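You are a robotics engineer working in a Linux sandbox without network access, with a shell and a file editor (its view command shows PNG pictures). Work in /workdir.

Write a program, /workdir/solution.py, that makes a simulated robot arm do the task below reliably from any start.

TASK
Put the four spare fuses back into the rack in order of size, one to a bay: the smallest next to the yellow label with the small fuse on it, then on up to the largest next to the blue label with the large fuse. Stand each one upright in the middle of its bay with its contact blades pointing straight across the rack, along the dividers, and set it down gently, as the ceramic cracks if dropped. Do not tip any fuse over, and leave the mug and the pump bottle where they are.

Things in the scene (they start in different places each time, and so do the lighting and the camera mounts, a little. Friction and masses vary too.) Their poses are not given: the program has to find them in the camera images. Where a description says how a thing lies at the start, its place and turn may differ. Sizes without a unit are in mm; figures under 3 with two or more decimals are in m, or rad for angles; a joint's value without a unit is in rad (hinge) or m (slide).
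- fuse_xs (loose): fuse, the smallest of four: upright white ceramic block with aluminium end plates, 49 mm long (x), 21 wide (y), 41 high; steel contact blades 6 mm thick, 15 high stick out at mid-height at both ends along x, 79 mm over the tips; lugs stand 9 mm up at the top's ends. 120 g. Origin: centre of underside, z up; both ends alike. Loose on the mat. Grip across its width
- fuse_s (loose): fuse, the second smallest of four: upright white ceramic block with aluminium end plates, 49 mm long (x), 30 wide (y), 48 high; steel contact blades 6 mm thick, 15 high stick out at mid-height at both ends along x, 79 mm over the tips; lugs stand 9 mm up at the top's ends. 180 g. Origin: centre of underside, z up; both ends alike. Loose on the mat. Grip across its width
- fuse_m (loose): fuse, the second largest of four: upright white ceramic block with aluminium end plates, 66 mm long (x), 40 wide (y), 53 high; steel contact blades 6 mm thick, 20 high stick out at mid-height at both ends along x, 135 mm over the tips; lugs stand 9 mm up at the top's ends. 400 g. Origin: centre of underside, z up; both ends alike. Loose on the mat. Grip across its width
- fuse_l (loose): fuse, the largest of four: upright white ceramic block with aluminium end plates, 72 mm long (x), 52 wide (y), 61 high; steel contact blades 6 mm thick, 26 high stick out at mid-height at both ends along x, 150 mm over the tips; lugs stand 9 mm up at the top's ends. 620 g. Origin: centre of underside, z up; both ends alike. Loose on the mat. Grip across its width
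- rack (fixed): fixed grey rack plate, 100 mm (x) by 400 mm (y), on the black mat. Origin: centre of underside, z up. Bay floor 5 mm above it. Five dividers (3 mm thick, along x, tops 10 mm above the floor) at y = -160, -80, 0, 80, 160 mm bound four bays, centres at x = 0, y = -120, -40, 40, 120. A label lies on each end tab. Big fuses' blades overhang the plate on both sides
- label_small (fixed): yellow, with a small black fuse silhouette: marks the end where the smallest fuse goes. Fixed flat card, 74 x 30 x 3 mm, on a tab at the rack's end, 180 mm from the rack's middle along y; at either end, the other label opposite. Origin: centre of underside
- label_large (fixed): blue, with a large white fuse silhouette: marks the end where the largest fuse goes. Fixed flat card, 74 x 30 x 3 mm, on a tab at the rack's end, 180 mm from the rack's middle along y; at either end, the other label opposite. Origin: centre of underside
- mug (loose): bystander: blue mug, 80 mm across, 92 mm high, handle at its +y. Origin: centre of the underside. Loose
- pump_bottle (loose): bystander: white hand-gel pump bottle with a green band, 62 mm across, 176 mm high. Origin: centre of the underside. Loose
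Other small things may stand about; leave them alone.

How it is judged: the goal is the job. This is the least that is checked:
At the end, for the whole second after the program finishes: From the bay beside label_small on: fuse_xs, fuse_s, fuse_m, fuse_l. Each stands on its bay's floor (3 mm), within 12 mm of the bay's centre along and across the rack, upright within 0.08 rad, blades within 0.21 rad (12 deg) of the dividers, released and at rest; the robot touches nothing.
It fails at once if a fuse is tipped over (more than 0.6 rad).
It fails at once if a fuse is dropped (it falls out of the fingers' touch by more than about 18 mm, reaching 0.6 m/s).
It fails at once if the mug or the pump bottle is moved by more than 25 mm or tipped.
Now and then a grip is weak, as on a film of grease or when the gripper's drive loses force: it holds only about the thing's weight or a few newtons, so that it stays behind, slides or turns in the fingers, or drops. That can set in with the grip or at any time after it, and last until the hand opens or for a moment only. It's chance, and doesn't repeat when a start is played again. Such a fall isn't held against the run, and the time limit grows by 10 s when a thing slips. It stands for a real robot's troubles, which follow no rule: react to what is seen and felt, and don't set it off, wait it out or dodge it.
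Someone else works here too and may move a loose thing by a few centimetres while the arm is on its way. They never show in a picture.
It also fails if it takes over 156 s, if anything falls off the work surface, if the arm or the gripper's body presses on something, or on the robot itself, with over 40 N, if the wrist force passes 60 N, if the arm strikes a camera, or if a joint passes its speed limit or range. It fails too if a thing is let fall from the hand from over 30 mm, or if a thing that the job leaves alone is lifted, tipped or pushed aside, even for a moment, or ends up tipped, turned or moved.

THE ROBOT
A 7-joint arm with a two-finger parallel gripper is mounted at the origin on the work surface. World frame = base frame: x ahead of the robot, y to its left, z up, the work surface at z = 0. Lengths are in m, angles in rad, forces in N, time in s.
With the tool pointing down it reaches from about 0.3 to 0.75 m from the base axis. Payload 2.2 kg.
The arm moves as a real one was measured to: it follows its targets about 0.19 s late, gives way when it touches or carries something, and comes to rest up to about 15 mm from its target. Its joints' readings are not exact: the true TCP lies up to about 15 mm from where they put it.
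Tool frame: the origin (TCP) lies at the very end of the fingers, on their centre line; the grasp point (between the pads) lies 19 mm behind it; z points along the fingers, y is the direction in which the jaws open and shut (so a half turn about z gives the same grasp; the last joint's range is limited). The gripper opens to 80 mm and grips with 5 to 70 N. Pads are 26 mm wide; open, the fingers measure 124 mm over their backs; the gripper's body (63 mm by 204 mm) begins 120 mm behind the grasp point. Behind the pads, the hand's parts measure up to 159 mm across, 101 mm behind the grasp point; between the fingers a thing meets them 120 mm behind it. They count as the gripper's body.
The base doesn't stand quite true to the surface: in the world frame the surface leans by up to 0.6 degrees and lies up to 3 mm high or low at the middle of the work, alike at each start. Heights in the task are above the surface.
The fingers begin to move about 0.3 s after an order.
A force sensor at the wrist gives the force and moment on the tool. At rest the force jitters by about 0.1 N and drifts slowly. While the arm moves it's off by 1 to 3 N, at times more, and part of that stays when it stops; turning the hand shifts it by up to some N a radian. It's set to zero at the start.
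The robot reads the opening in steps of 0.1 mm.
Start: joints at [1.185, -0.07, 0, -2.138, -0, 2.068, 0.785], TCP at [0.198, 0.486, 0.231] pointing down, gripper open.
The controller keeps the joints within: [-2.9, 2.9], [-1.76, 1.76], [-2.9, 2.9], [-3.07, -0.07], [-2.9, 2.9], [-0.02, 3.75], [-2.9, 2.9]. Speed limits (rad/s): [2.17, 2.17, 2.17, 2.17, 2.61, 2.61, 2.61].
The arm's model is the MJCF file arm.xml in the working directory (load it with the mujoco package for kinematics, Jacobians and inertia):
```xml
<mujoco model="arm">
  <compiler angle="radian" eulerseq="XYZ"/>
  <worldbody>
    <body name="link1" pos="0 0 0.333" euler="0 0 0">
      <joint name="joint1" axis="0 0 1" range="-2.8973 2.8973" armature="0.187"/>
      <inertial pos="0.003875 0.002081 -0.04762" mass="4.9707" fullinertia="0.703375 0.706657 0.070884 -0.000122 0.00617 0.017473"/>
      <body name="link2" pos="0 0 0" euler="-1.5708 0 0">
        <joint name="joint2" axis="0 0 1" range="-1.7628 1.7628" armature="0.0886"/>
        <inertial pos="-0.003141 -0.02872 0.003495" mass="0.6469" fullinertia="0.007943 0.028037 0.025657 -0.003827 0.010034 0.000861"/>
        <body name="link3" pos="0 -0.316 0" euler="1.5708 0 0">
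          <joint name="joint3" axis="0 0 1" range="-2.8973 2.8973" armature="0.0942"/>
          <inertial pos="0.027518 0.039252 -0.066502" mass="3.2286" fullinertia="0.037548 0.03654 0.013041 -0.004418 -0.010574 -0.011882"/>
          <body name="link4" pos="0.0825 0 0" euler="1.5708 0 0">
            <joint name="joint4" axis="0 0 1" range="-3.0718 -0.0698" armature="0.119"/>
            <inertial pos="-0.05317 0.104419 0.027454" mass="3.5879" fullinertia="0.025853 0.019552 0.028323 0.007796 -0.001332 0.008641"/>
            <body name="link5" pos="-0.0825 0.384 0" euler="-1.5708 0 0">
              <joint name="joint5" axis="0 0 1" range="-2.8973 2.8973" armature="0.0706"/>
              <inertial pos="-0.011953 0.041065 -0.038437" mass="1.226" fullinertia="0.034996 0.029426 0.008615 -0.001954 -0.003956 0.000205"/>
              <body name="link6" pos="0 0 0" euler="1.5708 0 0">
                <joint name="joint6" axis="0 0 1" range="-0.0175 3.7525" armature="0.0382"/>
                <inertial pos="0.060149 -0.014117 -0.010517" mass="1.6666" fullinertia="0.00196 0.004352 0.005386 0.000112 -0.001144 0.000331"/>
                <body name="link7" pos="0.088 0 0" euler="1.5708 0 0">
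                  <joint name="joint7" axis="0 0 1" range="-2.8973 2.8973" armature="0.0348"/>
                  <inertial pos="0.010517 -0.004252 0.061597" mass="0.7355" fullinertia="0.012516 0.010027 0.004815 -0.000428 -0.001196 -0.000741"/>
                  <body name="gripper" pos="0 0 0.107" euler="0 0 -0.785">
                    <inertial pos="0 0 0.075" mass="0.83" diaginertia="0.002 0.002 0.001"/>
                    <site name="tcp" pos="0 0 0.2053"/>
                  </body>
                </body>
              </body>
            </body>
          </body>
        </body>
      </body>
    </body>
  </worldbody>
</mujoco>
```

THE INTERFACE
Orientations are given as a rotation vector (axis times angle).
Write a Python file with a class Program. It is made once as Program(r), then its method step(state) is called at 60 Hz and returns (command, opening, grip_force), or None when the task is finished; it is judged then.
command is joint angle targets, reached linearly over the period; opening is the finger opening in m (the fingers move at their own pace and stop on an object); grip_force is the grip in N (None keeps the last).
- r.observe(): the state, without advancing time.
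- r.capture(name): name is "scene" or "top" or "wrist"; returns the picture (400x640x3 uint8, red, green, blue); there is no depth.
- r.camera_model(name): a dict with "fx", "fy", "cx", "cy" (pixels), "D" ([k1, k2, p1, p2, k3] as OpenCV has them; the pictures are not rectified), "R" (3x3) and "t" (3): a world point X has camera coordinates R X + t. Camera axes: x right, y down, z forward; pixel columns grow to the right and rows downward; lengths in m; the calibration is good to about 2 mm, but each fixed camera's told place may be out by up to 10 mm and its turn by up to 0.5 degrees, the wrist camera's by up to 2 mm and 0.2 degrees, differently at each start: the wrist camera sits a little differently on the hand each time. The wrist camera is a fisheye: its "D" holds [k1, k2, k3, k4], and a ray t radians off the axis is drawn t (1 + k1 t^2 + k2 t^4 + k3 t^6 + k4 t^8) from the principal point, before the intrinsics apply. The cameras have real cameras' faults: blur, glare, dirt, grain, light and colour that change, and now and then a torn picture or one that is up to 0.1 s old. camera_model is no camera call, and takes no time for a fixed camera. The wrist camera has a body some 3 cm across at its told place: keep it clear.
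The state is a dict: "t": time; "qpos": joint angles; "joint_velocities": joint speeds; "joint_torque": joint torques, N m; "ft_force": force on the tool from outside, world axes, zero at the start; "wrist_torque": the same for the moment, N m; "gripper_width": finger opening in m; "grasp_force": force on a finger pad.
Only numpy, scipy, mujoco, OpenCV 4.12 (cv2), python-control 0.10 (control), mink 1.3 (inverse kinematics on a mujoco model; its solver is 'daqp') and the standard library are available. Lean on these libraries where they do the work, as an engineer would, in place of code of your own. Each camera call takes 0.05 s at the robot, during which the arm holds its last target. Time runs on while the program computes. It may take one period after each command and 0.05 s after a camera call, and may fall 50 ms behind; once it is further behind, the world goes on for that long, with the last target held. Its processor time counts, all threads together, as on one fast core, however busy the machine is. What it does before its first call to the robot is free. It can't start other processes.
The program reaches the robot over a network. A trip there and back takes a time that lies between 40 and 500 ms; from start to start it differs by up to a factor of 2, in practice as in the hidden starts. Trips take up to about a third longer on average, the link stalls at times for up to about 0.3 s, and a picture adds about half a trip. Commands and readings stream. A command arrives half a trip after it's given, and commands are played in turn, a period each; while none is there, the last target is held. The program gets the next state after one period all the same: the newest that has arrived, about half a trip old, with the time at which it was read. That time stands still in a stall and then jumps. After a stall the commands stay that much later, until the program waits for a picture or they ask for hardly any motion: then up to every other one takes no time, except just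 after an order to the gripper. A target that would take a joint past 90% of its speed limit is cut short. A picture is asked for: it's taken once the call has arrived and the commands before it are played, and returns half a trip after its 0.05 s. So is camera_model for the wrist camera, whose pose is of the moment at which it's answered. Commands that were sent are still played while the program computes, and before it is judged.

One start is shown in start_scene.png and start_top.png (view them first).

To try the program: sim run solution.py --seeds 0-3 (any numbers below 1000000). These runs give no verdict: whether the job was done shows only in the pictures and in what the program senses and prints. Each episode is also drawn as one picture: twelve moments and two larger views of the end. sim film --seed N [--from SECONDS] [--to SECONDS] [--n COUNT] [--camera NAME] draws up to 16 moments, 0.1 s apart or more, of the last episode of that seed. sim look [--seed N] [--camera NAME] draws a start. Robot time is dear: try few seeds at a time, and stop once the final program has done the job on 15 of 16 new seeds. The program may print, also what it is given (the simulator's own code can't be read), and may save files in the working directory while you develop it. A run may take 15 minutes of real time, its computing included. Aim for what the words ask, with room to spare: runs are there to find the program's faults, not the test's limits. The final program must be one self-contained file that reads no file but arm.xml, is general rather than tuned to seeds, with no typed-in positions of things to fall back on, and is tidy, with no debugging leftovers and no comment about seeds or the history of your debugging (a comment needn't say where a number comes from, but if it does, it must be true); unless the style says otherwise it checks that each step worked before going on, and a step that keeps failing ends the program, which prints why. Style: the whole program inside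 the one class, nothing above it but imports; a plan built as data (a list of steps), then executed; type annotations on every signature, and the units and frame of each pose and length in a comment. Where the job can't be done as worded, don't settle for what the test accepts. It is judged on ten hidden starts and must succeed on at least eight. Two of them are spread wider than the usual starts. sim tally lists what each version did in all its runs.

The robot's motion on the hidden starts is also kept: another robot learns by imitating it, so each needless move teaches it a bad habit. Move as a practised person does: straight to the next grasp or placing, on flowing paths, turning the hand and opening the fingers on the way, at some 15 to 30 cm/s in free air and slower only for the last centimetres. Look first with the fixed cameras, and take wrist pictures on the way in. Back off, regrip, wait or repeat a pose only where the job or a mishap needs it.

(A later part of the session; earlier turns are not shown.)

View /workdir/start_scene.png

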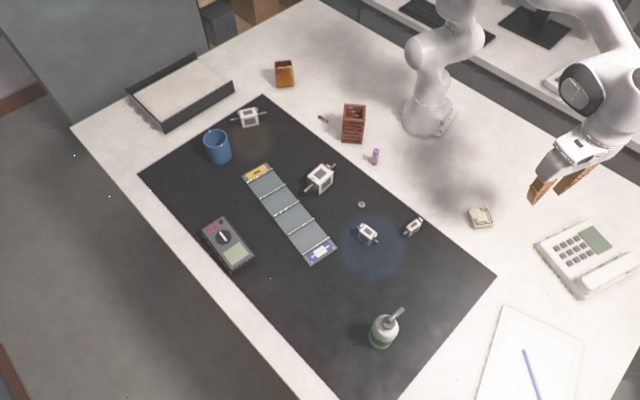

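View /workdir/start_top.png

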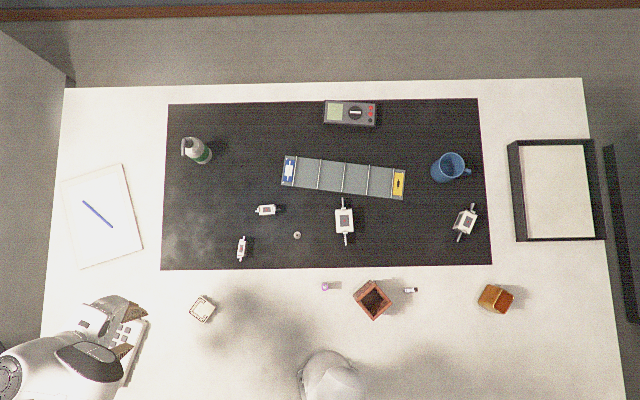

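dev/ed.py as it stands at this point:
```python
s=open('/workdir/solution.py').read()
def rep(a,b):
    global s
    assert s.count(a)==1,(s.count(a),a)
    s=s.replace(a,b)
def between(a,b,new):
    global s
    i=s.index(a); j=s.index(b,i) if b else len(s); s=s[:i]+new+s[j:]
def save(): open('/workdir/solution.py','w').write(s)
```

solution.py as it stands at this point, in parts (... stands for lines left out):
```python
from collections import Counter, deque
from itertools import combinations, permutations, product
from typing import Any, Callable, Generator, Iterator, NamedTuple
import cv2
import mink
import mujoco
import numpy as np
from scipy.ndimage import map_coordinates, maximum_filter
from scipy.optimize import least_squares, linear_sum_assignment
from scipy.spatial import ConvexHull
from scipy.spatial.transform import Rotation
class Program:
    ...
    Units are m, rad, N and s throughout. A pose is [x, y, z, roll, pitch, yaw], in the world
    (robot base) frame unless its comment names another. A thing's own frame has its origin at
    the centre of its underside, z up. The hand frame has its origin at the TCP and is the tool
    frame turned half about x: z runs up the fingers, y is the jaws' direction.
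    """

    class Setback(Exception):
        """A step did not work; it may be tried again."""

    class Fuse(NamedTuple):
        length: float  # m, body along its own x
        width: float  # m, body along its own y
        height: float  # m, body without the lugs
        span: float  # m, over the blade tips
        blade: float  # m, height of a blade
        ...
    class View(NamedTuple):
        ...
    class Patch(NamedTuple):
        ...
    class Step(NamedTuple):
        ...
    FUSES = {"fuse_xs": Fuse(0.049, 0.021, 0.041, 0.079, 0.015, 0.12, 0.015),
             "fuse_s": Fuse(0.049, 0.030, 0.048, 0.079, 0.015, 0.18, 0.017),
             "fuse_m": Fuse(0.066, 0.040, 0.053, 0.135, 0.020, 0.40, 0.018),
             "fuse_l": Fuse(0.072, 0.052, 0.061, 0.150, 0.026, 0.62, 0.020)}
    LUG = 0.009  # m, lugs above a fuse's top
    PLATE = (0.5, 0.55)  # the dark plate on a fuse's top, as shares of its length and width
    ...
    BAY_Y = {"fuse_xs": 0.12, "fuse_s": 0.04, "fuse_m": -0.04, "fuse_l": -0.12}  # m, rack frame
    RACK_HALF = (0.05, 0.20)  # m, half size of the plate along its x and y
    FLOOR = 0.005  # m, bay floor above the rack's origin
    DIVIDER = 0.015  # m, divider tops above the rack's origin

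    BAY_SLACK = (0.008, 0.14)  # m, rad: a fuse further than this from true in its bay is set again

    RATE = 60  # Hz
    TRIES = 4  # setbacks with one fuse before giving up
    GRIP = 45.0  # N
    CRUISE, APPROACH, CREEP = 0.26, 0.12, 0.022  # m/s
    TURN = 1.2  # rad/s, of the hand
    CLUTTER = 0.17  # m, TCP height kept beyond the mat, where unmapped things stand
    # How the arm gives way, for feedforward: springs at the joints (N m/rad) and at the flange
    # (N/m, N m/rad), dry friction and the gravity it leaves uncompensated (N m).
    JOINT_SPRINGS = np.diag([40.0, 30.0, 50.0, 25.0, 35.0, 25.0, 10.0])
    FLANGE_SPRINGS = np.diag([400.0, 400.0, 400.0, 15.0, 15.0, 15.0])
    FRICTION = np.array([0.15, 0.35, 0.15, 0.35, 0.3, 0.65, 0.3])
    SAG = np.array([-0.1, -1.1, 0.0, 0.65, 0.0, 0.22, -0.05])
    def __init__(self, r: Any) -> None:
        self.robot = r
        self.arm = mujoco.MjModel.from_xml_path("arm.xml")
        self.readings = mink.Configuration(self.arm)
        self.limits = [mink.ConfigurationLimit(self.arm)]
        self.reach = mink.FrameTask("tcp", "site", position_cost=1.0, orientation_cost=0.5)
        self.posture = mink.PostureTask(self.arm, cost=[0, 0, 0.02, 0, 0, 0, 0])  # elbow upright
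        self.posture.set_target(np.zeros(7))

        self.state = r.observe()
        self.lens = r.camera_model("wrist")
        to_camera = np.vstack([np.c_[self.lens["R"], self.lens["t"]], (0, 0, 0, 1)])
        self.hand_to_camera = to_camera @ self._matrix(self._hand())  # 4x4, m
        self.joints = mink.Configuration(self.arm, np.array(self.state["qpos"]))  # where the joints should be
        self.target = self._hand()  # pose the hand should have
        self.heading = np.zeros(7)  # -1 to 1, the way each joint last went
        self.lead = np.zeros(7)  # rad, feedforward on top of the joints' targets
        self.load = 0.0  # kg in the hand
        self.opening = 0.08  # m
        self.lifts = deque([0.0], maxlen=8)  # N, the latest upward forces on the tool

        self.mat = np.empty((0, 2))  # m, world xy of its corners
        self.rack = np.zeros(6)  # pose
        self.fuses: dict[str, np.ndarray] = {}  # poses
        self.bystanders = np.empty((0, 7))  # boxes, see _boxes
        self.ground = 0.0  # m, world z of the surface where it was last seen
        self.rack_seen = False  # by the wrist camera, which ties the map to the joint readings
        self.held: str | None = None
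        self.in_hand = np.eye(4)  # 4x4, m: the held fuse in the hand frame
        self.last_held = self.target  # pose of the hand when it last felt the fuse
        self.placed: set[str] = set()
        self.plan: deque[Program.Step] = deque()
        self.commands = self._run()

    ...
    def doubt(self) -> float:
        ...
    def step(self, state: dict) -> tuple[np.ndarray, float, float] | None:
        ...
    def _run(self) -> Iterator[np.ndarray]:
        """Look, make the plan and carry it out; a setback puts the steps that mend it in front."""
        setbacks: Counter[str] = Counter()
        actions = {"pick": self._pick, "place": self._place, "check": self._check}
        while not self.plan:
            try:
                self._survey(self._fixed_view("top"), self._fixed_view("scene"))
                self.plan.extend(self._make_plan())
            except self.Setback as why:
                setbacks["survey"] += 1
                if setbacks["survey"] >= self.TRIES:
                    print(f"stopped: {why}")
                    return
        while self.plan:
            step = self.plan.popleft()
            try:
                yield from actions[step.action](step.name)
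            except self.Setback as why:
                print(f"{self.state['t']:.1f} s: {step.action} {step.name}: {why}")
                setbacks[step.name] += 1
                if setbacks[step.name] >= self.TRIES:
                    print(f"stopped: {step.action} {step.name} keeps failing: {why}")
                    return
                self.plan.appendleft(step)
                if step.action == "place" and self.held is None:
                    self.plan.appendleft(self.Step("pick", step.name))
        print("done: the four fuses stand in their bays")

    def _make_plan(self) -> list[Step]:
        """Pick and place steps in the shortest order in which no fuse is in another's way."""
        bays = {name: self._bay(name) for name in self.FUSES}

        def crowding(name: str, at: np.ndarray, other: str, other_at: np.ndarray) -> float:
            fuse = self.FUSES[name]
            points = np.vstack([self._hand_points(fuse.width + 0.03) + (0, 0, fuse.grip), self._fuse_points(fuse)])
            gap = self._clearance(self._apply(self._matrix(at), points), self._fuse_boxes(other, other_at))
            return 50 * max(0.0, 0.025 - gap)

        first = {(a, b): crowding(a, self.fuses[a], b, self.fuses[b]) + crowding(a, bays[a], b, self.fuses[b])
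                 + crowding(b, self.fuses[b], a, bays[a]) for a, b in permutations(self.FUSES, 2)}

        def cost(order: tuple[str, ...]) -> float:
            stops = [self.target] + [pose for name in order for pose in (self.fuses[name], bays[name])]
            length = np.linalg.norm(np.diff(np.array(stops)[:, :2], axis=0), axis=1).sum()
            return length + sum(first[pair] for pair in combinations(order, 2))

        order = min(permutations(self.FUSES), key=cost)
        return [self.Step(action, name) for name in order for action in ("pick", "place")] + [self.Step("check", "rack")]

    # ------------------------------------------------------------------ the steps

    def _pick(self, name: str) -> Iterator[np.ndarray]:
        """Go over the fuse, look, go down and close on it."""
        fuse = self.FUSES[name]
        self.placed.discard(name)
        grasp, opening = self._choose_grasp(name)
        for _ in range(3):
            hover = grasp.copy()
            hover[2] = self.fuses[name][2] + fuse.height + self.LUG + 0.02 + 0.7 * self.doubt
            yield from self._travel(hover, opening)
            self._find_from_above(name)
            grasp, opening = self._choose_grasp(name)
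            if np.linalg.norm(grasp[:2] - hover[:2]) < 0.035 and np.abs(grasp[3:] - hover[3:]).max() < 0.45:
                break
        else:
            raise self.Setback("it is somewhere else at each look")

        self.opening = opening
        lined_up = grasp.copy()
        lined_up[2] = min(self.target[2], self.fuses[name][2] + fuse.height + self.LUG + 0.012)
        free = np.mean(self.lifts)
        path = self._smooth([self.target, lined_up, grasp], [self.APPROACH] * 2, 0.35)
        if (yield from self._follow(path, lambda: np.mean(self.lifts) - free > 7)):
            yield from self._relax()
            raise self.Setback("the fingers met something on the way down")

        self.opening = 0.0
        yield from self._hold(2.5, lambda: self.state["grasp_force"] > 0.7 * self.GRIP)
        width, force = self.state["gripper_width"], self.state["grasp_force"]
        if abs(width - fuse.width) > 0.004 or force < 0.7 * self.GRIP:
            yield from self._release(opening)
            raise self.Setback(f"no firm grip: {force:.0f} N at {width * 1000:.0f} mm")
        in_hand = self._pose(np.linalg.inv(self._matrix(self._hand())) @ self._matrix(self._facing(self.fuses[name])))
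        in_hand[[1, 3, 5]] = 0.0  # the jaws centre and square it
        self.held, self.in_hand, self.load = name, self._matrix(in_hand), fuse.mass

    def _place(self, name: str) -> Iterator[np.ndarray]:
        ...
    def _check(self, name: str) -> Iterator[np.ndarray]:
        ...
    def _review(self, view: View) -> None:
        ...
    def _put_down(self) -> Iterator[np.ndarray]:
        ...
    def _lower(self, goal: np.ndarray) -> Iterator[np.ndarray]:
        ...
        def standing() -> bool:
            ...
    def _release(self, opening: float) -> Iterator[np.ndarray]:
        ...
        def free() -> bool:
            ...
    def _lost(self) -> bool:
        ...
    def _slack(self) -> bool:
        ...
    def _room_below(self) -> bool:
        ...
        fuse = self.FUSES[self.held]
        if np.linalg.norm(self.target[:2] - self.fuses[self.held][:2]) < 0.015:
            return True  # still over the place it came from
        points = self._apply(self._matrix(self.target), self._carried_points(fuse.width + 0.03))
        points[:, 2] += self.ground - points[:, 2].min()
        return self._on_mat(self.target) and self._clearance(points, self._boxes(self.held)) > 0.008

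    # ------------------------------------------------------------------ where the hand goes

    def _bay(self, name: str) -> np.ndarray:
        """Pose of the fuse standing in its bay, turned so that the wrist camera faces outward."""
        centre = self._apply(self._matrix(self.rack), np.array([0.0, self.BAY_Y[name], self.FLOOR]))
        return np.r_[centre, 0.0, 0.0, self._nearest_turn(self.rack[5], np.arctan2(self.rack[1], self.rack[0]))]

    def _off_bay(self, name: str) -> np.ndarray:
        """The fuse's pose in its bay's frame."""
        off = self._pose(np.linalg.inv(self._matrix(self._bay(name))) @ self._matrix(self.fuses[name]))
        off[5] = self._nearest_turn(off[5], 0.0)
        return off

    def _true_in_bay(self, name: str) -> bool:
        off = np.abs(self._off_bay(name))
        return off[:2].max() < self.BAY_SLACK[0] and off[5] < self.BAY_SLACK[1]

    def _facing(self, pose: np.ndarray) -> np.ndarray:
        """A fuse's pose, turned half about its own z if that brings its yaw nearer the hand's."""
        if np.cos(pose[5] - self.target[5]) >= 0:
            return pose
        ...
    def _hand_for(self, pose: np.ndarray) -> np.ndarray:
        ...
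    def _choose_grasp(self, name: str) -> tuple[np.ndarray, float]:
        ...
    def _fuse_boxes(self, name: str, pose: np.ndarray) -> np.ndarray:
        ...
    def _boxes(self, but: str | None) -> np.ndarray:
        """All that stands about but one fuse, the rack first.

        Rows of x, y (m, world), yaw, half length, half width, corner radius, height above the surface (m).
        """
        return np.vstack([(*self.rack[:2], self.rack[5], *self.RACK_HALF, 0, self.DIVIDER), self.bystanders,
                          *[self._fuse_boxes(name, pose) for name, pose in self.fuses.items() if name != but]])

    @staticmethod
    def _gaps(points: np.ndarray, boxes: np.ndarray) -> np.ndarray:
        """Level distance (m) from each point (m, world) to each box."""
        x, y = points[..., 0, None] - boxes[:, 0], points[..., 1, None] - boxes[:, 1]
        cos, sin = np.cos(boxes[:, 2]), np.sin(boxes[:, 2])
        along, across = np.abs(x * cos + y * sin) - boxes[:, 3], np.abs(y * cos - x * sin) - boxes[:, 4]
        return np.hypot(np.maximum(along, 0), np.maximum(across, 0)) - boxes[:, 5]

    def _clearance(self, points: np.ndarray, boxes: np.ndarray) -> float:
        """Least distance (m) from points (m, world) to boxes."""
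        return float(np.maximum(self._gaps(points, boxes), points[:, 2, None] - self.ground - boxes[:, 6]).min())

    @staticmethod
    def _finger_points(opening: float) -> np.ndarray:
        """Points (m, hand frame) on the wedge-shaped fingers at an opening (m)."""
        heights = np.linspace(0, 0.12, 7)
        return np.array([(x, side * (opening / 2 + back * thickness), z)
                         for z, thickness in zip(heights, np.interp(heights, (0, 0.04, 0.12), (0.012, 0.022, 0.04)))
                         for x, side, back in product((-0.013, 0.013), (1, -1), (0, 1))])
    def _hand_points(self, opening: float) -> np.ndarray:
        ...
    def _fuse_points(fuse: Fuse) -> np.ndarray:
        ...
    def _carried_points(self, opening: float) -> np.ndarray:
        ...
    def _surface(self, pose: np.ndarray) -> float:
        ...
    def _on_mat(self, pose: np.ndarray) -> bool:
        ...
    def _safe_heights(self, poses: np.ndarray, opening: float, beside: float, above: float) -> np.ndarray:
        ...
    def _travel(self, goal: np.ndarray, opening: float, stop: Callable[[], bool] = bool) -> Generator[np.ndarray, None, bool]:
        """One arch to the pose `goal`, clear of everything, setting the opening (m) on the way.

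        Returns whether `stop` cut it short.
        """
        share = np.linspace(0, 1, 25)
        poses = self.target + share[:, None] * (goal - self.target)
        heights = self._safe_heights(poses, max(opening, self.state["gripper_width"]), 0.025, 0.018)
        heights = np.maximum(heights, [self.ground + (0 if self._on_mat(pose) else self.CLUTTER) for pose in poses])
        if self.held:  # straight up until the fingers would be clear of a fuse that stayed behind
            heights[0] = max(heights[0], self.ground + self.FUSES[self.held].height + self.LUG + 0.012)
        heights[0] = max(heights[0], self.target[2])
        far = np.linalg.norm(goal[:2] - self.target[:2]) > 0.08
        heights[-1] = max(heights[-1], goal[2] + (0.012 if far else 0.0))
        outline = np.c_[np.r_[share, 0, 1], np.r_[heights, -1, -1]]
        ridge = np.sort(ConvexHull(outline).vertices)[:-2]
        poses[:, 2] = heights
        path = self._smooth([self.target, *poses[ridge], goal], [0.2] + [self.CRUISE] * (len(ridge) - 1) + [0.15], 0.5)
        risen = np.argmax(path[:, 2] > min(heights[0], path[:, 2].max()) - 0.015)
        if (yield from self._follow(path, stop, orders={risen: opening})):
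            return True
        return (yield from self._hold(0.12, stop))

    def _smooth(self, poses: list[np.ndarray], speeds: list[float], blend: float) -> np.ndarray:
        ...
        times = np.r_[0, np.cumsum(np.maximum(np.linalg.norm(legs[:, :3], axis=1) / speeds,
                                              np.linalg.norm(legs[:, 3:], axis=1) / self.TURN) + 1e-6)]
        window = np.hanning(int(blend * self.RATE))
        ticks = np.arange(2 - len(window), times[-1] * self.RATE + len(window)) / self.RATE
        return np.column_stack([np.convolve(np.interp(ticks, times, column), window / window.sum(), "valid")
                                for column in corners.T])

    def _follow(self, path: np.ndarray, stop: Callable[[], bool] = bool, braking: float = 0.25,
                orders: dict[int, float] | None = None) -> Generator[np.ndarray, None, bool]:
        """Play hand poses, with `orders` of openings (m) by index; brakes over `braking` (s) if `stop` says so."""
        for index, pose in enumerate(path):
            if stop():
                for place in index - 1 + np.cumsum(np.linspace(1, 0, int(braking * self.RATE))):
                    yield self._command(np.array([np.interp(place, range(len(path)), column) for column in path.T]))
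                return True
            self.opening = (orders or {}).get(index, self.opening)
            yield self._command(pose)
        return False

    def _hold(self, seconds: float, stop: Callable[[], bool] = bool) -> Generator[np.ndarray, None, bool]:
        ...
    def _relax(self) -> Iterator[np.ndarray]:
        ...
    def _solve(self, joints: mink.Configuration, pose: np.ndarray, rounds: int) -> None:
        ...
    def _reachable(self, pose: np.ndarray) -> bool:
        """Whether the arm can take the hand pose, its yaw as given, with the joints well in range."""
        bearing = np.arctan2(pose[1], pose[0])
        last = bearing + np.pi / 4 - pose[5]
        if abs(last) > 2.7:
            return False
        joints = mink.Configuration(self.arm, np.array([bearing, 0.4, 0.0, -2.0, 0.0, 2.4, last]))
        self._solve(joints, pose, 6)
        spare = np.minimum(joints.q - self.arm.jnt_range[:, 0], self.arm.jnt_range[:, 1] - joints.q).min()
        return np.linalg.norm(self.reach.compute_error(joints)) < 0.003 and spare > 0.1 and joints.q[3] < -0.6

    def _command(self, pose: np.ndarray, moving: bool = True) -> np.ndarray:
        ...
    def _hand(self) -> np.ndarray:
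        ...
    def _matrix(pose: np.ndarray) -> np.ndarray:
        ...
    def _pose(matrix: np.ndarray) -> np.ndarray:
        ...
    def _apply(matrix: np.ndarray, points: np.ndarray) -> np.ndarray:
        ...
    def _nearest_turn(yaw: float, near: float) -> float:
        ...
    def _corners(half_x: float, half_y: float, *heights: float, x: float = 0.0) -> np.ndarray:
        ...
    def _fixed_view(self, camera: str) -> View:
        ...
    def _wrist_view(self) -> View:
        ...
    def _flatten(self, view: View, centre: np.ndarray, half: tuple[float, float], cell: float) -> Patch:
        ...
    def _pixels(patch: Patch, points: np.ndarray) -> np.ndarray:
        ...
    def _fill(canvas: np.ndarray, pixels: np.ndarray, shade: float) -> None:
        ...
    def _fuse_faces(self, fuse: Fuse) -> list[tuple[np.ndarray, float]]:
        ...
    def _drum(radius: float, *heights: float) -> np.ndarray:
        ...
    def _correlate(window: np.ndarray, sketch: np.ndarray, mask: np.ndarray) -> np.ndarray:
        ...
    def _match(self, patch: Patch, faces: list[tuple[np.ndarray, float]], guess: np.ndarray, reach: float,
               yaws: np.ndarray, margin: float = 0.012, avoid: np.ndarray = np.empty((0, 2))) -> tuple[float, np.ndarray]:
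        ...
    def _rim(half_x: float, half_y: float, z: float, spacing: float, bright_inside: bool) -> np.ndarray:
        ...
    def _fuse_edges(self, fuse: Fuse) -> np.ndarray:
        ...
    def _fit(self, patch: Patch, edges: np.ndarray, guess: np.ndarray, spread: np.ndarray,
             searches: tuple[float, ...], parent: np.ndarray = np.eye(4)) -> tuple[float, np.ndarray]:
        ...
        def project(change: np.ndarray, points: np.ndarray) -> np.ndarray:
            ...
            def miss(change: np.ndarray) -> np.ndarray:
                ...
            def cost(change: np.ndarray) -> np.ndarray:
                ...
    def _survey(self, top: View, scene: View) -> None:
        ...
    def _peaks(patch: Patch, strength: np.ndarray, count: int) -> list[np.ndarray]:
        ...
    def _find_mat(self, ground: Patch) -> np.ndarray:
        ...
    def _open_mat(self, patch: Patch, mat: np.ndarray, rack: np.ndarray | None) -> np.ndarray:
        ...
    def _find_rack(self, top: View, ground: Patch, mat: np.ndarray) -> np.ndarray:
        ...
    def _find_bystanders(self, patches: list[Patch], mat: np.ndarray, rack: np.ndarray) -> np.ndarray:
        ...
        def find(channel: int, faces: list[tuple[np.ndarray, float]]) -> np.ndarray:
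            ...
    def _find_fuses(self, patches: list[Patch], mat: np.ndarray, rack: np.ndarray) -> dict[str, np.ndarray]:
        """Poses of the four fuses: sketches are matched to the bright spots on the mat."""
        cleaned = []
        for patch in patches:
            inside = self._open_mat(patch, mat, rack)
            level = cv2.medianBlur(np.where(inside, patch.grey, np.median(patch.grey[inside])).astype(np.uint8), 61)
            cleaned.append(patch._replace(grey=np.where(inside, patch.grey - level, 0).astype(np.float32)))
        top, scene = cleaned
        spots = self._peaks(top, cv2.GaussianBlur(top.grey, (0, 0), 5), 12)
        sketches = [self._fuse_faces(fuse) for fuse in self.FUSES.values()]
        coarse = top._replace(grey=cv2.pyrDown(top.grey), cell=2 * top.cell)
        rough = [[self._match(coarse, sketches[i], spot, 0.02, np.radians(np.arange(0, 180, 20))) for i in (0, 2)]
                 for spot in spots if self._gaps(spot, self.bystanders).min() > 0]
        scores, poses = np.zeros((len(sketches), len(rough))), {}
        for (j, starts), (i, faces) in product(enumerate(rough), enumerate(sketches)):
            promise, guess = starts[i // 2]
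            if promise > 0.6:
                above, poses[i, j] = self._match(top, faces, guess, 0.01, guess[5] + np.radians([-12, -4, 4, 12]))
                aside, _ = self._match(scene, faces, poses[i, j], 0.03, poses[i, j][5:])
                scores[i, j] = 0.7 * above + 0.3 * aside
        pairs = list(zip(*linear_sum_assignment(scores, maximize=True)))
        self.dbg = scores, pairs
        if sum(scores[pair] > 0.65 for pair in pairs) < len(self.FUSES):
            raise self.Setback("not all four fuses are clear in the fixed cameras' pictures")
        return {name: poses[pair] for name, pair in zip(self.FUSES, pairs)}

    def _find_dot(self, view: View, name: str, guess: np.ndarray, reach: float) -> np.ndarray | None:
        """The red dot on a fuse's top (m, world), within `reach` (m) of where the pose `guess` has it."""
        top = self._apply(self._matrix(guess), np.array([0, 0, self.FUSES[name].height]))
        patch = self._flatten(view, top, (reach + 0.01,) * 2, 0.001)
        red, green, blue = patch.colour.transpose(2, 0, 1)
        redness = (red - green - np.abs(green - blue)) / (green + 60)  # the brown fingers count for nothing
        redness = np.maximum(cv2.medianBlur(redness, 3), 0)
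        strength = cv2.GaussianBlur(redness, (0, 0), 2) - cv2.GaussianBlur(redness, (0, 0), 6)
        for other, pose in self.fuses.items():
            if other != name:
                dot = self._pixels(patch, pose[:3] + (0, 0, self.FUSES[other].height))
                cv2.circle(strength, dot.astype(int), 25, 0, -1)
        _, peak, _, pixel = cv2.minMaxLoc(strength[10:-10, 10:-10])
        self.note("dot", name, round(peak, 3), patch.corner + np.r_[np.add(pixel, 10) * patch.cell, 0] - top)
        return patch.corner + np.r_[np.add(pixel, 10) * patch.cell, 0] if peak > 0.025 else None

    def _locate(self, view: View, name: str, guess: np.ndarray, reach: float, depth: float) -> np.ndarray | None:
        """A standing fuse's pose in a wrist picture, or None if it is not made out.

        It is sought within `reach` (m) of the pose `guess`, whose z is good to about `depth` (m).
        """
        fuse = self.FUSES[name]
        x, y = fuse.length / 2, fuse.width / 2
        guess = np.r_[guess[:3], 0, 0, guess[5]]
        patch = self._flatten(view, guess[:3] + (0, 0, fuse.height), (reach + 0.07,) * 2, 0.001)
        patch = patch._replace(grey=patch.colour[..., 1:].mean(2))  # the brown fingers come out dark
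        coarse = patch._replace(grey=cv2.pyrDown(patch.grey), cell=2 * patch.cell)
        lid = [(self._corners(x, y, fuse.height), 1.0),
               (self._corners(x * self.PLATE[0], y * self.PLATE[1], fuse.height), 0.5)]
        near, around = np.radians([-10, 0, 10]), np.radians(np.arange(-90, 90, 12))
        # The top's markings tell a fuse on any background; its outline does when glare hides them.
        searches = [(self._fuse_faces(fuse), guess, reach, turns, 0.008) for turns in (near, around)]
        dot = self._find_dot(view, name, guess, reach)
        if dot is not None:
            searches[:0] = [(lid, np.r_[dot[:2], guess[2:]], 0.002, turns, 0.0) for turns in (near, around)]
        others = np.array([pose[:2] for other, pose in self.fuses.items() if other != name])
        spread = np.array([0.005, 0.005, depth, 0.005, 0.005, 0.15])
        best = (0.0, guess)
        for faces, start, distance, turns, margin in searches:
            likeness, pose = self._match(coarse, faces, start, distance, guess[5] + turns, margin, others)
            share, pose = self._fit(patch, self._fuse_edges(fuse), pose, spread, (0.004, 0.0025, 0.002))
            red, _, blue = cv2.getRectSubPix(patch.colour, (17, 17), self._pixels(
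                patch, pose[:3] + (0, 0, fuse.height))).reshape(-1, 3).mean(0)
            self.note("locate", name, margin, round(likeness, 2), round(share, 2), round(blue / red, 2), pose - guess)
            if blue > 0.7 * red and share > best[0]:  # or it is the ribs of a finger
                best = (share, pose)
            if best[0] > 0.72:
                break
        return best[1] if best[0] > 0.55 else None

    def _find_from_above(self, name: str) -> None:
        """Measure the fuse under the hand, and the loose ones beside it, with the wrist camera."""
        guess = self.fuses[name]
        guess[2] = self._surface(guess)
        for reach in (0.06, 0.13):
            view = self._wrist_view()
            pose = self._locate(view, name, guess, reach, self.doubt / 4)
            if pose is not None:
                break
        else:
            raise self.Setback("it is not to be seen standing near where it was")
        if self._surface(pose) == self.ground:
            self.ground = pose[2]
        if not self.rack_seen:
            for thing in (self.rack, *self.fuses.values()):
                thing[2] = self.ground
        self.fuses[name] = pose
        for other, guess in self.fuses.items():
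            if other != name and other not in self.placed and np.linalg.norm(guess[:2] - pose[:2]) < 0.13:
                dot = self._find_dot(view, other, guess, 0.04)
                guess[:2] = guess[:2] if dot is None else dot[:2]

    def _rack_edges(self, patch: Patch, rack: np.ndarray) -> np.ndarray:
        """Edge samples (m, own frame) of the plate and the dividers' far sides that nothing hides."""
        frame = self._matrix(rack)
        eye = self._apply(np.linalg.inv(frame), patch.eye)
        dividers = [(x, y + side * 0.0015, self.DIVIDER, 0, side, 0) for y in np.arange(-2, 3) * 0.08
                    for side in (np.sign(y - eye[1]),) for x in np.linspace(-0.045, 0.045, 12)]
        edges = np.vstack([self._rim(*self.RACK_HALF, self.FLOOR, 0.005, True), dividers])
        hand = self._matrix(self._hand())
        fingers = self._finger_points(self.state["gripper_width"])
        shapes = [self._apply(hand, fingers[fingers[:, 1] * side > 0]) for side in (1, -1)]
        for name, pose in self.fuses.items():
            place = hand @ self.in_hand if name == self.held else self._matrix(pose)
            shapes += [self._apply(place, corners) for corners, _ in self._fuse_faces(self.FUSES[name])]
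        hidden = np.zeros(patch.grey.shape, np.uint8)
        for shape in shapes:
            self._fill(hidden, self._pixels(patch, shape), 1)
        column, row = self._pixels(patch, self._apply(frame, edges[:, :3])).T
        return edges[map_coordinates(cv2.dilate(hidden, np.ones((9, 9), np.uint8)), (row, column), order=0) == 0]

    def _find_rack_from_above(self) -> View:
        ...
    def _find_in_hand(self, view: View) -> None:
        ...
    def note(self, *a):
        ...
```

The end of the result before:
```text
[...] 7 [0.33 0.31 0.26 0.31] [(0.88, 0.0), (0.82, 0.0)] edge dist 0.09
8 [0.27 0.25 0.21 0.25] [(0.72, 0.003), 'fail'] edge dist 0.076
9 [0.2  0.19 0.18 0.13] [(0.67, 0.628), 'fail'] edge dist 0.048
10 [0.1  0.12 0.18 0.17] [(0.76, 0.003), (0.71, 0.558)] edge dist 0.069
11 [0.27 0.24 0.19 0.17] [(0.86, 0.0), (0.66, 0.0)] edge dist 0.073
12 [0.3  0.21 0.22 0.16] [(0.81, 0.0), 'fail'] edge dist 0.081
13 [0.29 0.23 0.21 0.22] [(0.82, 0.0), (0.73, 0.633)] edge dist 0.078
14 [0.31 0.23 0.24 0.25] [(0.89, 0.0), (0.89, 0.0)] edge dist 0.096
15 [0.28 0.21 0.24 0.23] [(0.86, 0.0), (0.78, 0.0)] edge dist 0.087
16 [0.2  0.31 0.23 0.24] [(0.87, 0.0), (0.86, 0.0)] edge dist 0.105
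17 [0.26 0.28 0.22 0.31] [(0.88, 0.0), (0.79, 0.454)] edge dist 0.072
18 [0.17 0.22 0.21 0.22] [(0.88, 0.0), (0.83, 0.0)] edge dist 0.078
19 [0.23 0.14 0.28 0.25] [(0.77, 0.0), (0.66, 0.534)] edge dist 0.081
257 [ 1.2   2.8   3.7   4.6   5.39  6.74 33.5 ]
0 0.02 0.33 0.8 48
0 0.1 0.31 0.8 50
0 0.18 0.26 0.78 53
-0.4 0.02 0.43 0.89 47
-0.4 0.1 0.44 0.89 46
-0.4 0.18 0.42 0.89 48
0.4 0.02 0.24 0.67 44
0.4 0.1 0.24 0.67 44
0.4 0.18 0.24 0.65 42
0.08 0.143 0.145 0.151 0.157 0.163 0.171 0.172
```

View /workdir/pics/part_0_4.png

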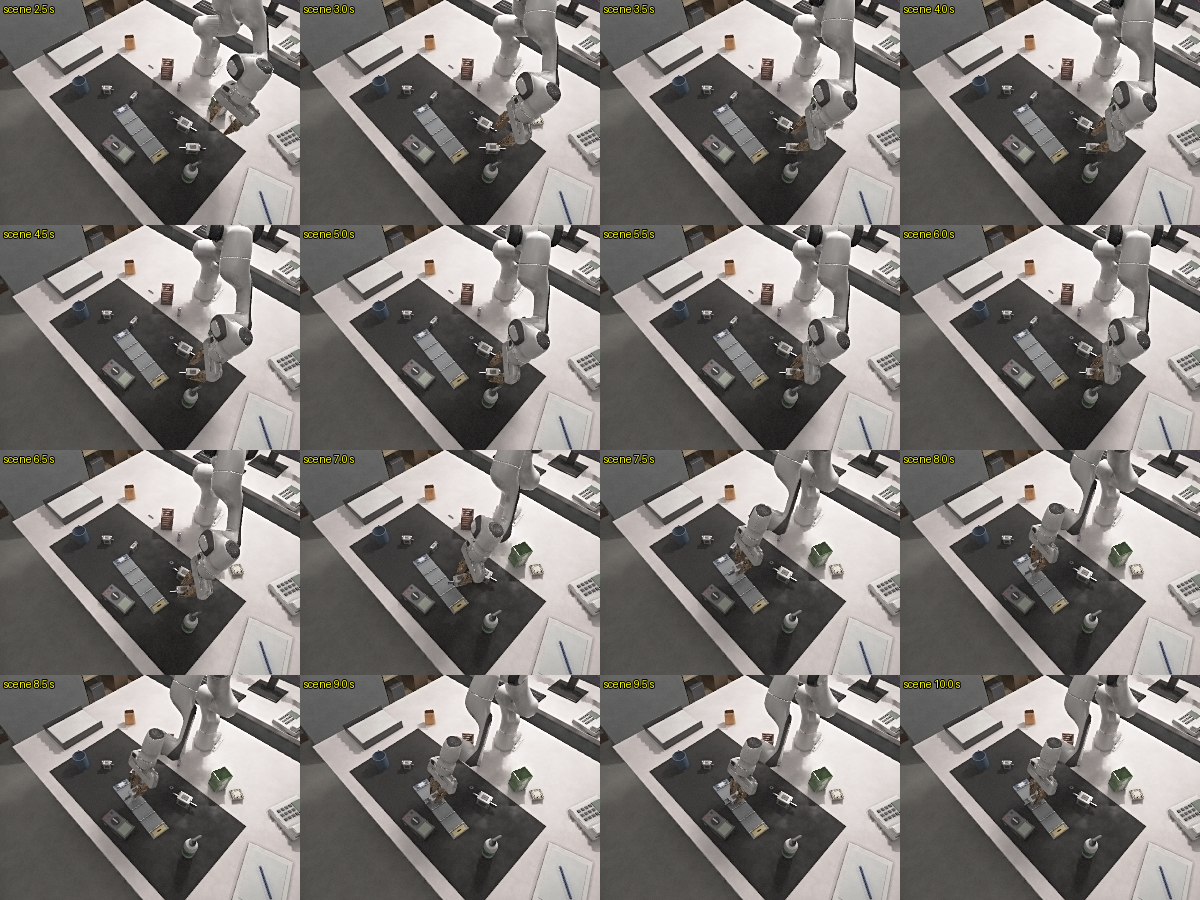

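```bash
cd /workdir; cat > dev/e3.py <<'E'
from ed import *
rep('''        """A step did not work; it may be tried again."""
''','''        """A step did not work; it may be tried again after the steps in `mend`."""

        def __init__(self, why: str, *mend: "Program.Step") -> None:
            super().__init__(why)
            self.mend = mend
''')
rep('''                self.plan.appendleft(step)
                if step.action == "place" and self.held is None:
                    self.plan.appendleft(self.Step("pick", step.name))
''','''                plan.extendleft(reversed([*why.mend, step]))
''')
rep("        self.plan: deque[Program.Step] = deque()\n","")
rep("        setbacks: Counter[str] = Counter()\n","        plan: deque[Program.Step] = deque()\n        setbacks: Counter[str] = Counter()\n")
rep("while not self.plan:","while not plan:"); rep("self.plan.extend(self._make_plan())","plan.extend(self._make_plan())")
rep("while self.plan:","while plan:"); rep("self.plan.popleft()","plan.popleft()")
between("        def crowding(","        order = min(",'''        def crowding(name: str, at: np.ndarray, boxes: np.ndarray) -> float:
            """Penalty (m of travel) for holding a fuse at the pose `at` within 0.025 m of the boxes."""
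            fuse = self.FUSES[name]
            points = np.vstack([self._hand_points(fuse.width + 0.03) + (0, 0, fuse.grip), self._fuse_points(fuse)])
            return 50 * max(0.0, 0.025 - self._clearance(self._apply(self._matrix(at), points), boxes))

        before = {}
        for a, b in permutations(self.FUSES, 2):
            loose, racked = self._fuse_boxes(b, self.fuses[b]), self._fuse_boxes(a, bays[a])
            before[a, b] = (crowding(a, self.fuses[a], loose) + crowding(a, bays[a], loose)
                            + crowding(b, self.fuses[b], racked))
        # The map is least sure at the first pick, so that one had better be in the open.
        first = {name: crowding(name, pose, self.bystanders) for name, pose in self.fuses.items()}

        def cost(order: tuple[str, ...]) -> float:
            stops = [self.target] + [pose for name in order for pose in (self.fuses[name], bays[name])]
            length = np.linalg.norm(np.diff(np.array(stops)[:, :2], axis=0), axis=1).sum()
            return length + first[order[0]] + sum(before[pair] for pair in combinations(order, 2))

''')
between("        return [self.Step(action, name) for","    # ------------------------------------------------------------------ where",'''        steps = [self.Step(action, name) for name in order for action in ("pick", "place")]
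        return steps + [self.Step("check", "rack")]

    # ------------------------------------------------------------------ the steps

    def _pick(self, name: str) -> Iterator[np.ndarray]:
        """Go over the fuse, look, go down and close on it."""
        fuse = self.FUSES[name]
        self.placed.discard(name)
        grasp, opening = self._choose_grasp(name)
        for _ in range(3):
            hover = grasp.copy()
            hover[2] = self.fuses[name][2] + fuse.height + self.LUG + 0.02 + 0.7 * self.doubt  # m, world
            yield from self._travel(hover, opening)
            self._find_from_above(name)
            if self.rack_seen and self._true_in_bay(name, 0.5):
                self.placed.add(name)  # it slipped into its place
                return
            grasp, opening = self._choose_grasp(name)
            # Up to 0.035 m and 0.45 rad are put right on the way down; more needs another look.
            if np.linalg.norm(grasp[:2] - hover[:2]) < 0.035 and np.abs(grasp[3:] - hover[3:]).max() < 0.45:
                break
        else:
            raise self.Setback("it is somewhere else at each look")

        self.opening = opening
        lined_up = grasp.copy()
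        lined_up[2] = min(self.target[2], self.fuses[name][2] + fuse.height + self.LUG + 0.012)  # m, world
        free = np.mean(self.lifts)  # N
        path = self._smooth([self.target, lined_up, grasp], [self.APPROACH] * 2, 0.35)
        if (yield from self._follow(path, lambda: np.mean(self.lifts) - free > self.BUMP)):
            yield from self._relax()
            raise self.Setback("the fingers met something on the way down")

        def firm() -> bool:
            return self.state["grasp_force"] > 0.7 * self.GRIP

        self.opening = 0.0
        yield from self._hold(2.5, lambda: firm() or self.state["gripper_width"] < fuse.width + 0.001)
        yield from self._hold(0.6, firm)
        width, force = self.state["gripper_width"], self.state["grasp_force"]
        if abs(width - fuse.width) > self.SQUEEZE or not firm():
            yield from self._release(opening)
            raise self.Setback(f"no firm grip: {force:.0f} N at {width * 1000:.0f} mm")
        in_hand = self._pose(np.linalg.inv(self._matrix(self._hand())) @ self._matrix(self._facing(self.fuses[name])))
        in_hand[[1, 3, 5]] = 0.0  # hand frame; the jaws centre and square the fuse
        self.held, self.in_hand, self.load, self.last_held = name, self._matrix(in_hand), fuse.mass, self._hand()

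    def _place(self, name: str) -> Iterator[np.ndarray]:
        """Carry the held fuse over its bay, look, set it down and let go."""
        if name in self.placed:
            return
        fuse = self.FUSES[name]
        hover = self._hand_for(self._bay(name))
        hover[2] = max(hover[2] + 0.045, self._safe_heights(hover[None], fuse.width, self.doubt, 0.01)[0])  # m, world
        while (yield from self._travel(hover, 0.0, lambda: self._lost() or self._slack() and self._room_below())):
            yield from self._hold(0.5, self._lost)  # until the readings have caught up with the stop
            self._expect_held()
            if self._room_below():
                yield from self._put_down()

        view = self._find_rack_from_above()
        self._expect_held()
        self._find_in_hand(view)
        self._find_neighbours(view, name, 0.2)
        goal = self._hand_for(self._bay(name))
        yield from self._lower(goal)
        hand = self._hand()
        self.fuses[name] = self._pose(self._matrix(hand) @ self.in_hand)
        if hand[2] - goal[2] > 0.012 or not self._true_in_bay(name):  # m above the floor
            self.load = fuse.mass
            raise self.Setback("it did not come down in the middle of the bay's floor")
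        self.fuses[name][2:5] = self._bay(name)[2], 0.0, 0.0
        yield from self._release(fuse.width + 0.018)  # m, little enough to miss the neighbours
        self.placed.add(name)

    def _check(self, what: str) -> Iterator[np.ndarray]:
        """Draw back above the rack and see that each fuse stands true."""
        above = self.target.copy()
        above[2] = self.ground + 0.17  # m, world; the fingers hide no bay from here
        yield from self._follow(self._smooth([self.target, above], [self.LIFT], 0.45))
        yield from self._hold(0.1)
        view = self._find_rack_from_above()
        for name in self.FUSES:
            again = self.Step("pick", name), self.Step("place", name)
            pose = self._locate(view, name, self.fuses[name], 0.05, 1e-4)
            if pose is None:
                if self._find_dot(view, name, self._bay(name), self.BAY_SLACK[0]) is None:
                    raise self.Setback(f"cannot make out {name} in the {what}", *again)
                print(f"{name}: in its bay, its turn not made out")
                continue
            self.fuses[name] = pose
            x, y, *_, yaw = self._off_bay(name)
            print(f"{name}: {x * 1000:+.1f} mm across, {y * 1000:+.1f} mm along, {np.degrees(yaw):+.1f} deg off")
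            if not self._true_in_bay(name):
                raise self.Setback(f"{name} is off its place", *again)

    def _put_down(self) -> Iterator[np.ndarray]:
        """The grip has gone slack: stand the fuse right below, to grip it afresh."""
        name = self.held
        pose = self._pose(self._matrix(self.target) @ self.in_hand)
        pose[2:5] = self._surface(pose), 0.0, 0.0
        yield from self._lower(self._hand_for(pose))
        self.fuses[name] = pose
        yield from self._release(self.FUSES[name].width + 0.018)  # m
        raise self.Setback("the grip went slack, so it was set down", self.Step("pick", name))

    def _lower(self, goal: np.ndarray) -> Iterator[np.ndarray]:
        """Bring the hand down towards the pose `goal` until the held fuse is felt to stand."""
        carrying = np.mean(self.lifts)  # N

        def over() -> bool:
            creeping = self._hand()[2] < goal[2] + 0.008  # m
            return self._lost() or np.mean(self.lifts) - carrying > (self.TOUCH if creeping else self.BUMP)

        # Heights in m above the goal. The arm gives way, so it is aimed below.
        stops = [np.r_[goal[:2], min(goal[2] + rise, self.target[2]), goal[3:]] for rise in (0.028, 0.011, -0.016)]
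        path = self._smooth([self.target, *stops], [self.APPROACH, self.APPROACH, self.CREEP], 0.35)
        felt = (yield from self._follow(path, over, braking=0.05)) or (yield from self._hold(0.8, over))
        self.load = 0.0
        yield from self._relax()
        self._expect_held()
        if not felt and not self._slack():
            self.load = self.FUSES[self.held].mass
            raise self.Setback("it was not felt to touch down")

    def _release(self, opening: float) -> Iterator[np.ndarray]:
        """Open the fingers to `opening` (m) and see that they let go."""
        self.opening, self.held, self.load = opening, None, 0.0

        def free() -> bool:
            return self.state["gripper_width"] > opening - 0.012 and self.state["grasp_force"] < 2  # m, N

        yield from self._hold(0.3)  # the fingers take this long to start
        if not (yield from self._hold(2.5, free)):
            print("the fingers have not come clear")

    def _lost(self) -> bool:
        """Whether the fingers have closed past the held fuse's width; if not, notes where the hand is."""
        lost = self.state["gripper_width"] < self.FUSES[self.held].width - self.SQUEEZE
        if not lost:
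            self.last_held = self._hand()
        return lost

    def _expect_held(self) -> None:
        """If the fuse is gone, map it below where it was last felt and ask for it to be picked again."""
        if self._lost():
            name, self.held, self.load = self.held, None, 0.0
            pose = self._pose(self._matrix(self.last_held) @ self.in_hand)
            self.fuses[name] = np.r_[pose[:2], self._surface(pose), 0.0, 0.0, pose[5]]
            raise self.Setback("it slipped out of the fingers", self.Step("pick", name))

    def _slack(self) -> bool:
        return self.state["grasp_force"] < 0.3 * self.GRIP

    def _room_below(self) -> bool:
        """Whether the held fuse could be set down on the mat right where it is."""
        points = self._apply(self._matrix(self.target), self._carried_points(self.FUSES[self.held].width + 0.018))
        points[:, 2] += self.ground - points[:, 2].min()
        return self._on_mat(self.target) and self._clearance(points, self._boxes(self.held)) > 0.008  # m

''')
rep('''        yield from self._hold(0.3)  # the fingers take this long to start
        if not (yield from self._hold(2.5, free)):
            print("the fingers have not come clear")
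''','''        for _ in range(self.TRIES):
            if (yield from self._hold(1.5, free)):
                return
        raise self.Setback("the fingers do not come clear", final=True)
''')
rep('*mend: "Program.Step") -> None:','*mend: "Program.Step", final: bool = False) -> None:')
rep("            self.mend = mend\n","            self.mend, self.final = mend, final\n")
rep('it may be tried again after the steps in `mend`.','unless that is `final`, it may be tried again after the steps in `mend`.')
rep("if setbacks[step.name] >= self.TRIES:","if why.final or setbacks[step.name] >= self.TRIES:")
# a grip without friction gives no push on touch-down: the height then tells
rep('''        felt = (yield from self._follow(path, over, braking=0.05)) or (yield from self._hold(0.8, over))
''','''        if not (yield from self._follow(path, over, braking=0.05)):
            yield from self._hold(0.8, over)  # a weak grip gives no push: the fuse slides up as it stands
''')
rep('''        if not felt and not self._slack():
            self.load = self.FUSES[self.held].mass
            raise self.Setback("it was not felt to touch down")
''','')
rep('''    def _true_in_bay(self, name: str) -> bool:
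        off = np.abs(self._off_bay(name))
''','''    def _true_in_bay(self, name: str, share: float = 1.0) -> bool:
        """Whether the fuse is within this share of the slack allowed in its bay."""
        off = np.abs(self._off_bay(name)) / share
''')
rep('''    CRUISE, APPROACH, CREEP = 0.26, 0.12, 0.022  # m/s
''','''    SQUEEZE = 0.0055  # m, the most by which the opening differs from a held fuse's width
    TOUCH, BUMP = 3.0, 8.0  # N, upward push that tells an expected and an unexpected contact
    DOT = 0.07  # least redness, see _redness, that counts as the dot on a fuse's top
    CRUISE, LIFT, APPROACH, CREEP = 0.26, 0.2, 0.12, 0.022  # m/s
''')
rep('''        heights = self._safe_heights(poses, max(opening, self.state["gripper_width"]), 0.025, 0.018)
''','''        # Margins in m; the one beside also covers things that have been moved since they were seen.
        heights = self._safe_heights(poses, max(opening, self.state["gripper_width"]), 0.04, 0.018)
''')
rep("[0.2] + [self.CRUISE] * (len(ridge) - 1) + [0.15], 0.5)","speeds, 0.5)")
rep("        path = self._smooth([self.target, *poses[ridge]","        speeds = [self.LIFT] + [self.CRUISE] * (len(ridge) - 1) + [0.15]  # m/s\n        path = self._smooth([self.target, *poses[ridge]")
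rep("braking: float = 0.25","braking: float = 0.2")
rep("spare > 0.1 and","spare > 0.05 and")
# dots
rep('''    def _find_dot(''','''    @staticmethod
    def _redness(patch: Patch) -> np.ndarray:
        """How much each pixel stands out as a red dot some 0.007 m across; brown counts for nothing."""
        red, green, blue = patch.colour.transpose(2, 0, 1)
        redness = np.maximum((red - green - np.abs(green - blue)) / (green + 60), 0)
        dot, around = (cv2.GaussianBlur(redness, (0, 0), size / patch.cell) for size in (0.002, 0.006))
        return dot - around

    def _find_dot(''')
between("        red, green, blue = patch.colour.transpose(2, 0, 1)\n        redness = (red","        for other, pose in self.fuses.items():","        strength = self._redness(patch._replace(colour=cv2.medianBlur(patch.colour, 3)))\n")
rep("if peak > 0.025 else","if peak > self.DOT else")
between("        for other, guess in self.fuses.items():\n            if other != name and other not in","    def _rack_edges",'''        self._find_neighbours(view, name, 0.14)

    def _find_neighbours(self, view: View, name: str, within: float) -> None:
        """Bring the other fuses `within` (m) of the hand up to date from their dots, to keep clear of them."""
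        for other, pose in self.fuses.items():
            if other != name and np.linalg.norm(pose[:2] - self.target[:2]) < within:
                dot = self._find_dot(view, other, pose, 0.04)
                if dot is not None:
                    pose[:2] = dot[:2]

''')
rep('''    @staticmethod
    def _drum(''','''    def _lid_faces(self, fuse: Fuse) -> list[tuple[np.ndarray, float]]:
        """Only a fuse's top and the plate on it: corners (m, own frame) and brightness."""
        x, y = fuse.length / 2, fuse.width / 2
        return [(self._corners(x, y, fuse.height), 1.0),
                (self._corners(x * self.PLATE[0], y * self.PLATE[1], fuse.height), 0.5)]

    @staticmethod
    def _drum(''')
rep('''        lid = [(self._corners(x, y, fuse.height), 1.0),
               (self._corners(x * self.PLATE[0], y * self.PLATE[1], fuse.height), 0.5)]
''','')
rep('''        fuse = self.FUSES[name]
        x, y = fuse.length / 2, fuse.width / 2
        guess =''','''        fuse = self.FUSES[name]
        guess =''')
rep("            searches[:0] = [(lid, np.r_[dot[:2], guess[2:]], 0.002, turns, 0.0) for turns in (near, around)]","            start = np.r_[dot[:2], guess[2:]]\n            searches[:0] = [(self._lid_faces(fuse), start, 0.002, turns, 0.0) for turns in (near, around)]")
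between("        spots = self._peaks(top, cv2","        pairs = list(",'''        coarse = top._replace(grey=cv2.pyrDown(top.grey), cell=2 * top.cell)
        redness = self._redness(patches[0])
        dots = self._peaks(top, redness * (redness > self.DOT), 8)
        glows = [spot for spot in self._peaks(top, cv2.GaussianBlur(top.grey, (0, 0), 5), 10)
                 if all(np.linalg.norm(spot - dot) > 0.04 for dot in dots)]  # m
        spots = [(spot, dotted) for group, dotted in ((dots, True), (glows, False)) for spot in group
                 if self._gaps(spot, self.bystanders).min() > 0]
        scores, poses = np.zeros((len(self.FUSES), len(spots))), {}
        around = np.radians(np.arange(0, 180, 20))
        for (j, (spot, dotted)), (i, fuse) in product(enumerate(spots), enumerate(self.FUSES.values())):
            faces, lid = self._fuse_faces(fuse), self._lid_faces(fuse)
            if dotted:  # reaches in m
                promise, guess = self._match(patches[0], lid, spot, 0.004, around, 0.0)
            else:
                promise, guess = self._match(coarse, faces, spot, 0.02, around)
            if promise < (0.3 if dotted else 0.7):
                continue
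            above, poses[i, j] = self._match(top, faces, guess, 0.004, guess[5] + np.radians([-12, -4, 4, 12]))
            marked, _ = self._match(patches[0], lid, poses[i, j], 0.004, poses[i, j][5:], 0.0)
            aside, _ = self._match(scene, faces, poses[i, j], 0.03, poses[i, j][5:])
            scores[i, j] = 0.55 * above + 0.2 * marked + 0.25 * aside + 0.15 * dotted
''')
rep("sketches are matched to the bright spots on the mat","sketches are matched to the red dots and bright spots on the mat")
rep("scores[pair] > 0.65","scores[pair] > 0.6")
save()
E
(cd dev; python e3.py); sed -i '/^# false dots/,$d' dev/v.py; export OMP_NUM_THREADS=1; python dev/v.py | cut -c25-;  python dev/tsurvey.py solution | cut -c28-
```

```text
[(0.79, 0.003), 'fail'] edge dist 0.051
[(0.85, 0.004), 'fail'] edge dist 0.051
[(0.97, 0.0), (0.72, 0.003)] edge dist 0.057
[(0.87, 0.0), (0.86, 0.003)] edge dist 0.111
[(0.97, 0.0), (0.97, 0.0)] edge dist 0.132
[(0.99, 0.0), (0.95, 0.003)] edge dist 0.091
[(1.0, 0.0), (0.8, 0.004)] edge dist 0.063
[(1.0, 0.0), (0.94, 0.0)] edge dist 0.09
[(0.88, 0.003), (0.72, 0.003)] edge dist 0.076
 0.82 10 [1.   1.04 1.04 0.94] swap [0.3 1.3 1.2] other [0.5  0.57 0.54 0.48]
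 0.76 9 [0.99 1.05 0.94 0.97] swap [1.22 1.33 1.1 ] other [0.37 0.59 0.52 0.5 ]
 0.77 10 [1.   0.99 1.04 1.03] swap [0.35 1.49 1.21] other [0.54 0.53 0.52 0.51]
 0.95 11 [1.01 1.05 0.87 1.08] swap [0.38 1.26 0.5 ] other [0.47 0.55 0.51 0.52]
 0.8 10 [0.97 0.98 1.03 1.03] swap [1.06 1.31 1.21] other [0.3  0.59 0.56 0.48]
 0.69 8 [0.99 1.01 1.   1.03] swap [1.08 1.22 1.14] other [0.52 0.56 0.51 0.54]
 0.8 10 [1.03 0.98 1.02 1.04] swap [1.19 1.19 1.2 ] other [0.29 0.54 0.53 0.49]
 0.87 11 [1.   1.04 1.06 1.06] swap [1.19 1.35 1.21] other [0.59 0.55 0.53 0.49]
 0.79 10 [1.   1.01 0.96 1.06] swap [1.14 1.36 1.12] other [0.   0.   0.54 0.51]
ear in the fixed cameras' pictures
] 1.2 8 [0.97 0.99 1.03 1.06] swap [0.23 1.25 1.21] other [0.59 0.6  0.51 0.48]
] 1.17 10 [0.99 1.06 1.05 1.06] swap [1.18 1.32 1.2 ] other [0.   0.55 0.55 0.53]
] 1.31 10 [1.01 1.   1.02 1.01] swap [1.16 1.41 0.3 ] other [0.44 0.59 0.54 0.51]
] 1.23 11 [1.03 1.02 1.01 1.05] swap [1.14 1.28 0.39] other [0.53 0.6  0.55 0.  ]
] 0.92 12 [1.01 1.02 1.04 1.04] swap [0.33 1.26 1.2 ] other [0.6  0.55 0.53 0.45]
] 0.94 11 [1.01 1.03 1.01 1.04] swap [1.22 1.27 1.14] other [0.54 0.56 0.52 0.46]
] 1.05 11 [0.99 1.02 1.05 1.03] swap [1.13 1.47 1.19] other [0.55 0.57 0.51 0.47]
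] 1.07 10 [1.02 0.99 1.04 1.05] swap [1.18 1.26 1.28] other [0.4  0.59 0.54 0.52]
] 0.99 9 [0.99 0.99 1.02 1.05] swap [0.3  1.26 1.19] other [0.3  0.59 0.56 0.51]
] 1.17 11 [0.98 0.99 1.02 0.98] swap [0.22 1.21 1.2 ] other [0.41 0.59 0.54 0.  ]
Traceback (most recent call last):
  File "/workdir/dev/v.py", line 9, in <module>
    s._survey(*V); ref=s.fuses; pk.clear()
    ~~~~~~~~~^^^^
  File "/workdir/solution.py", line 766, in _survey
    self.fuses = self._find_fuses(patches, self.mat, self.rack)
                 ~~~~~~~~~~~~~~~~^^^^^^^^^^^^^^^^^^^^^^^^^^^^^^
  File "/workdir/solution.py", line 863, in _find_fuses
    raise self.Setback("not all four fuses are clear in the fixed cameras' pictures")
solution.Program.Setback: not all four fuses are clear in the fixed cameras' pictures
```

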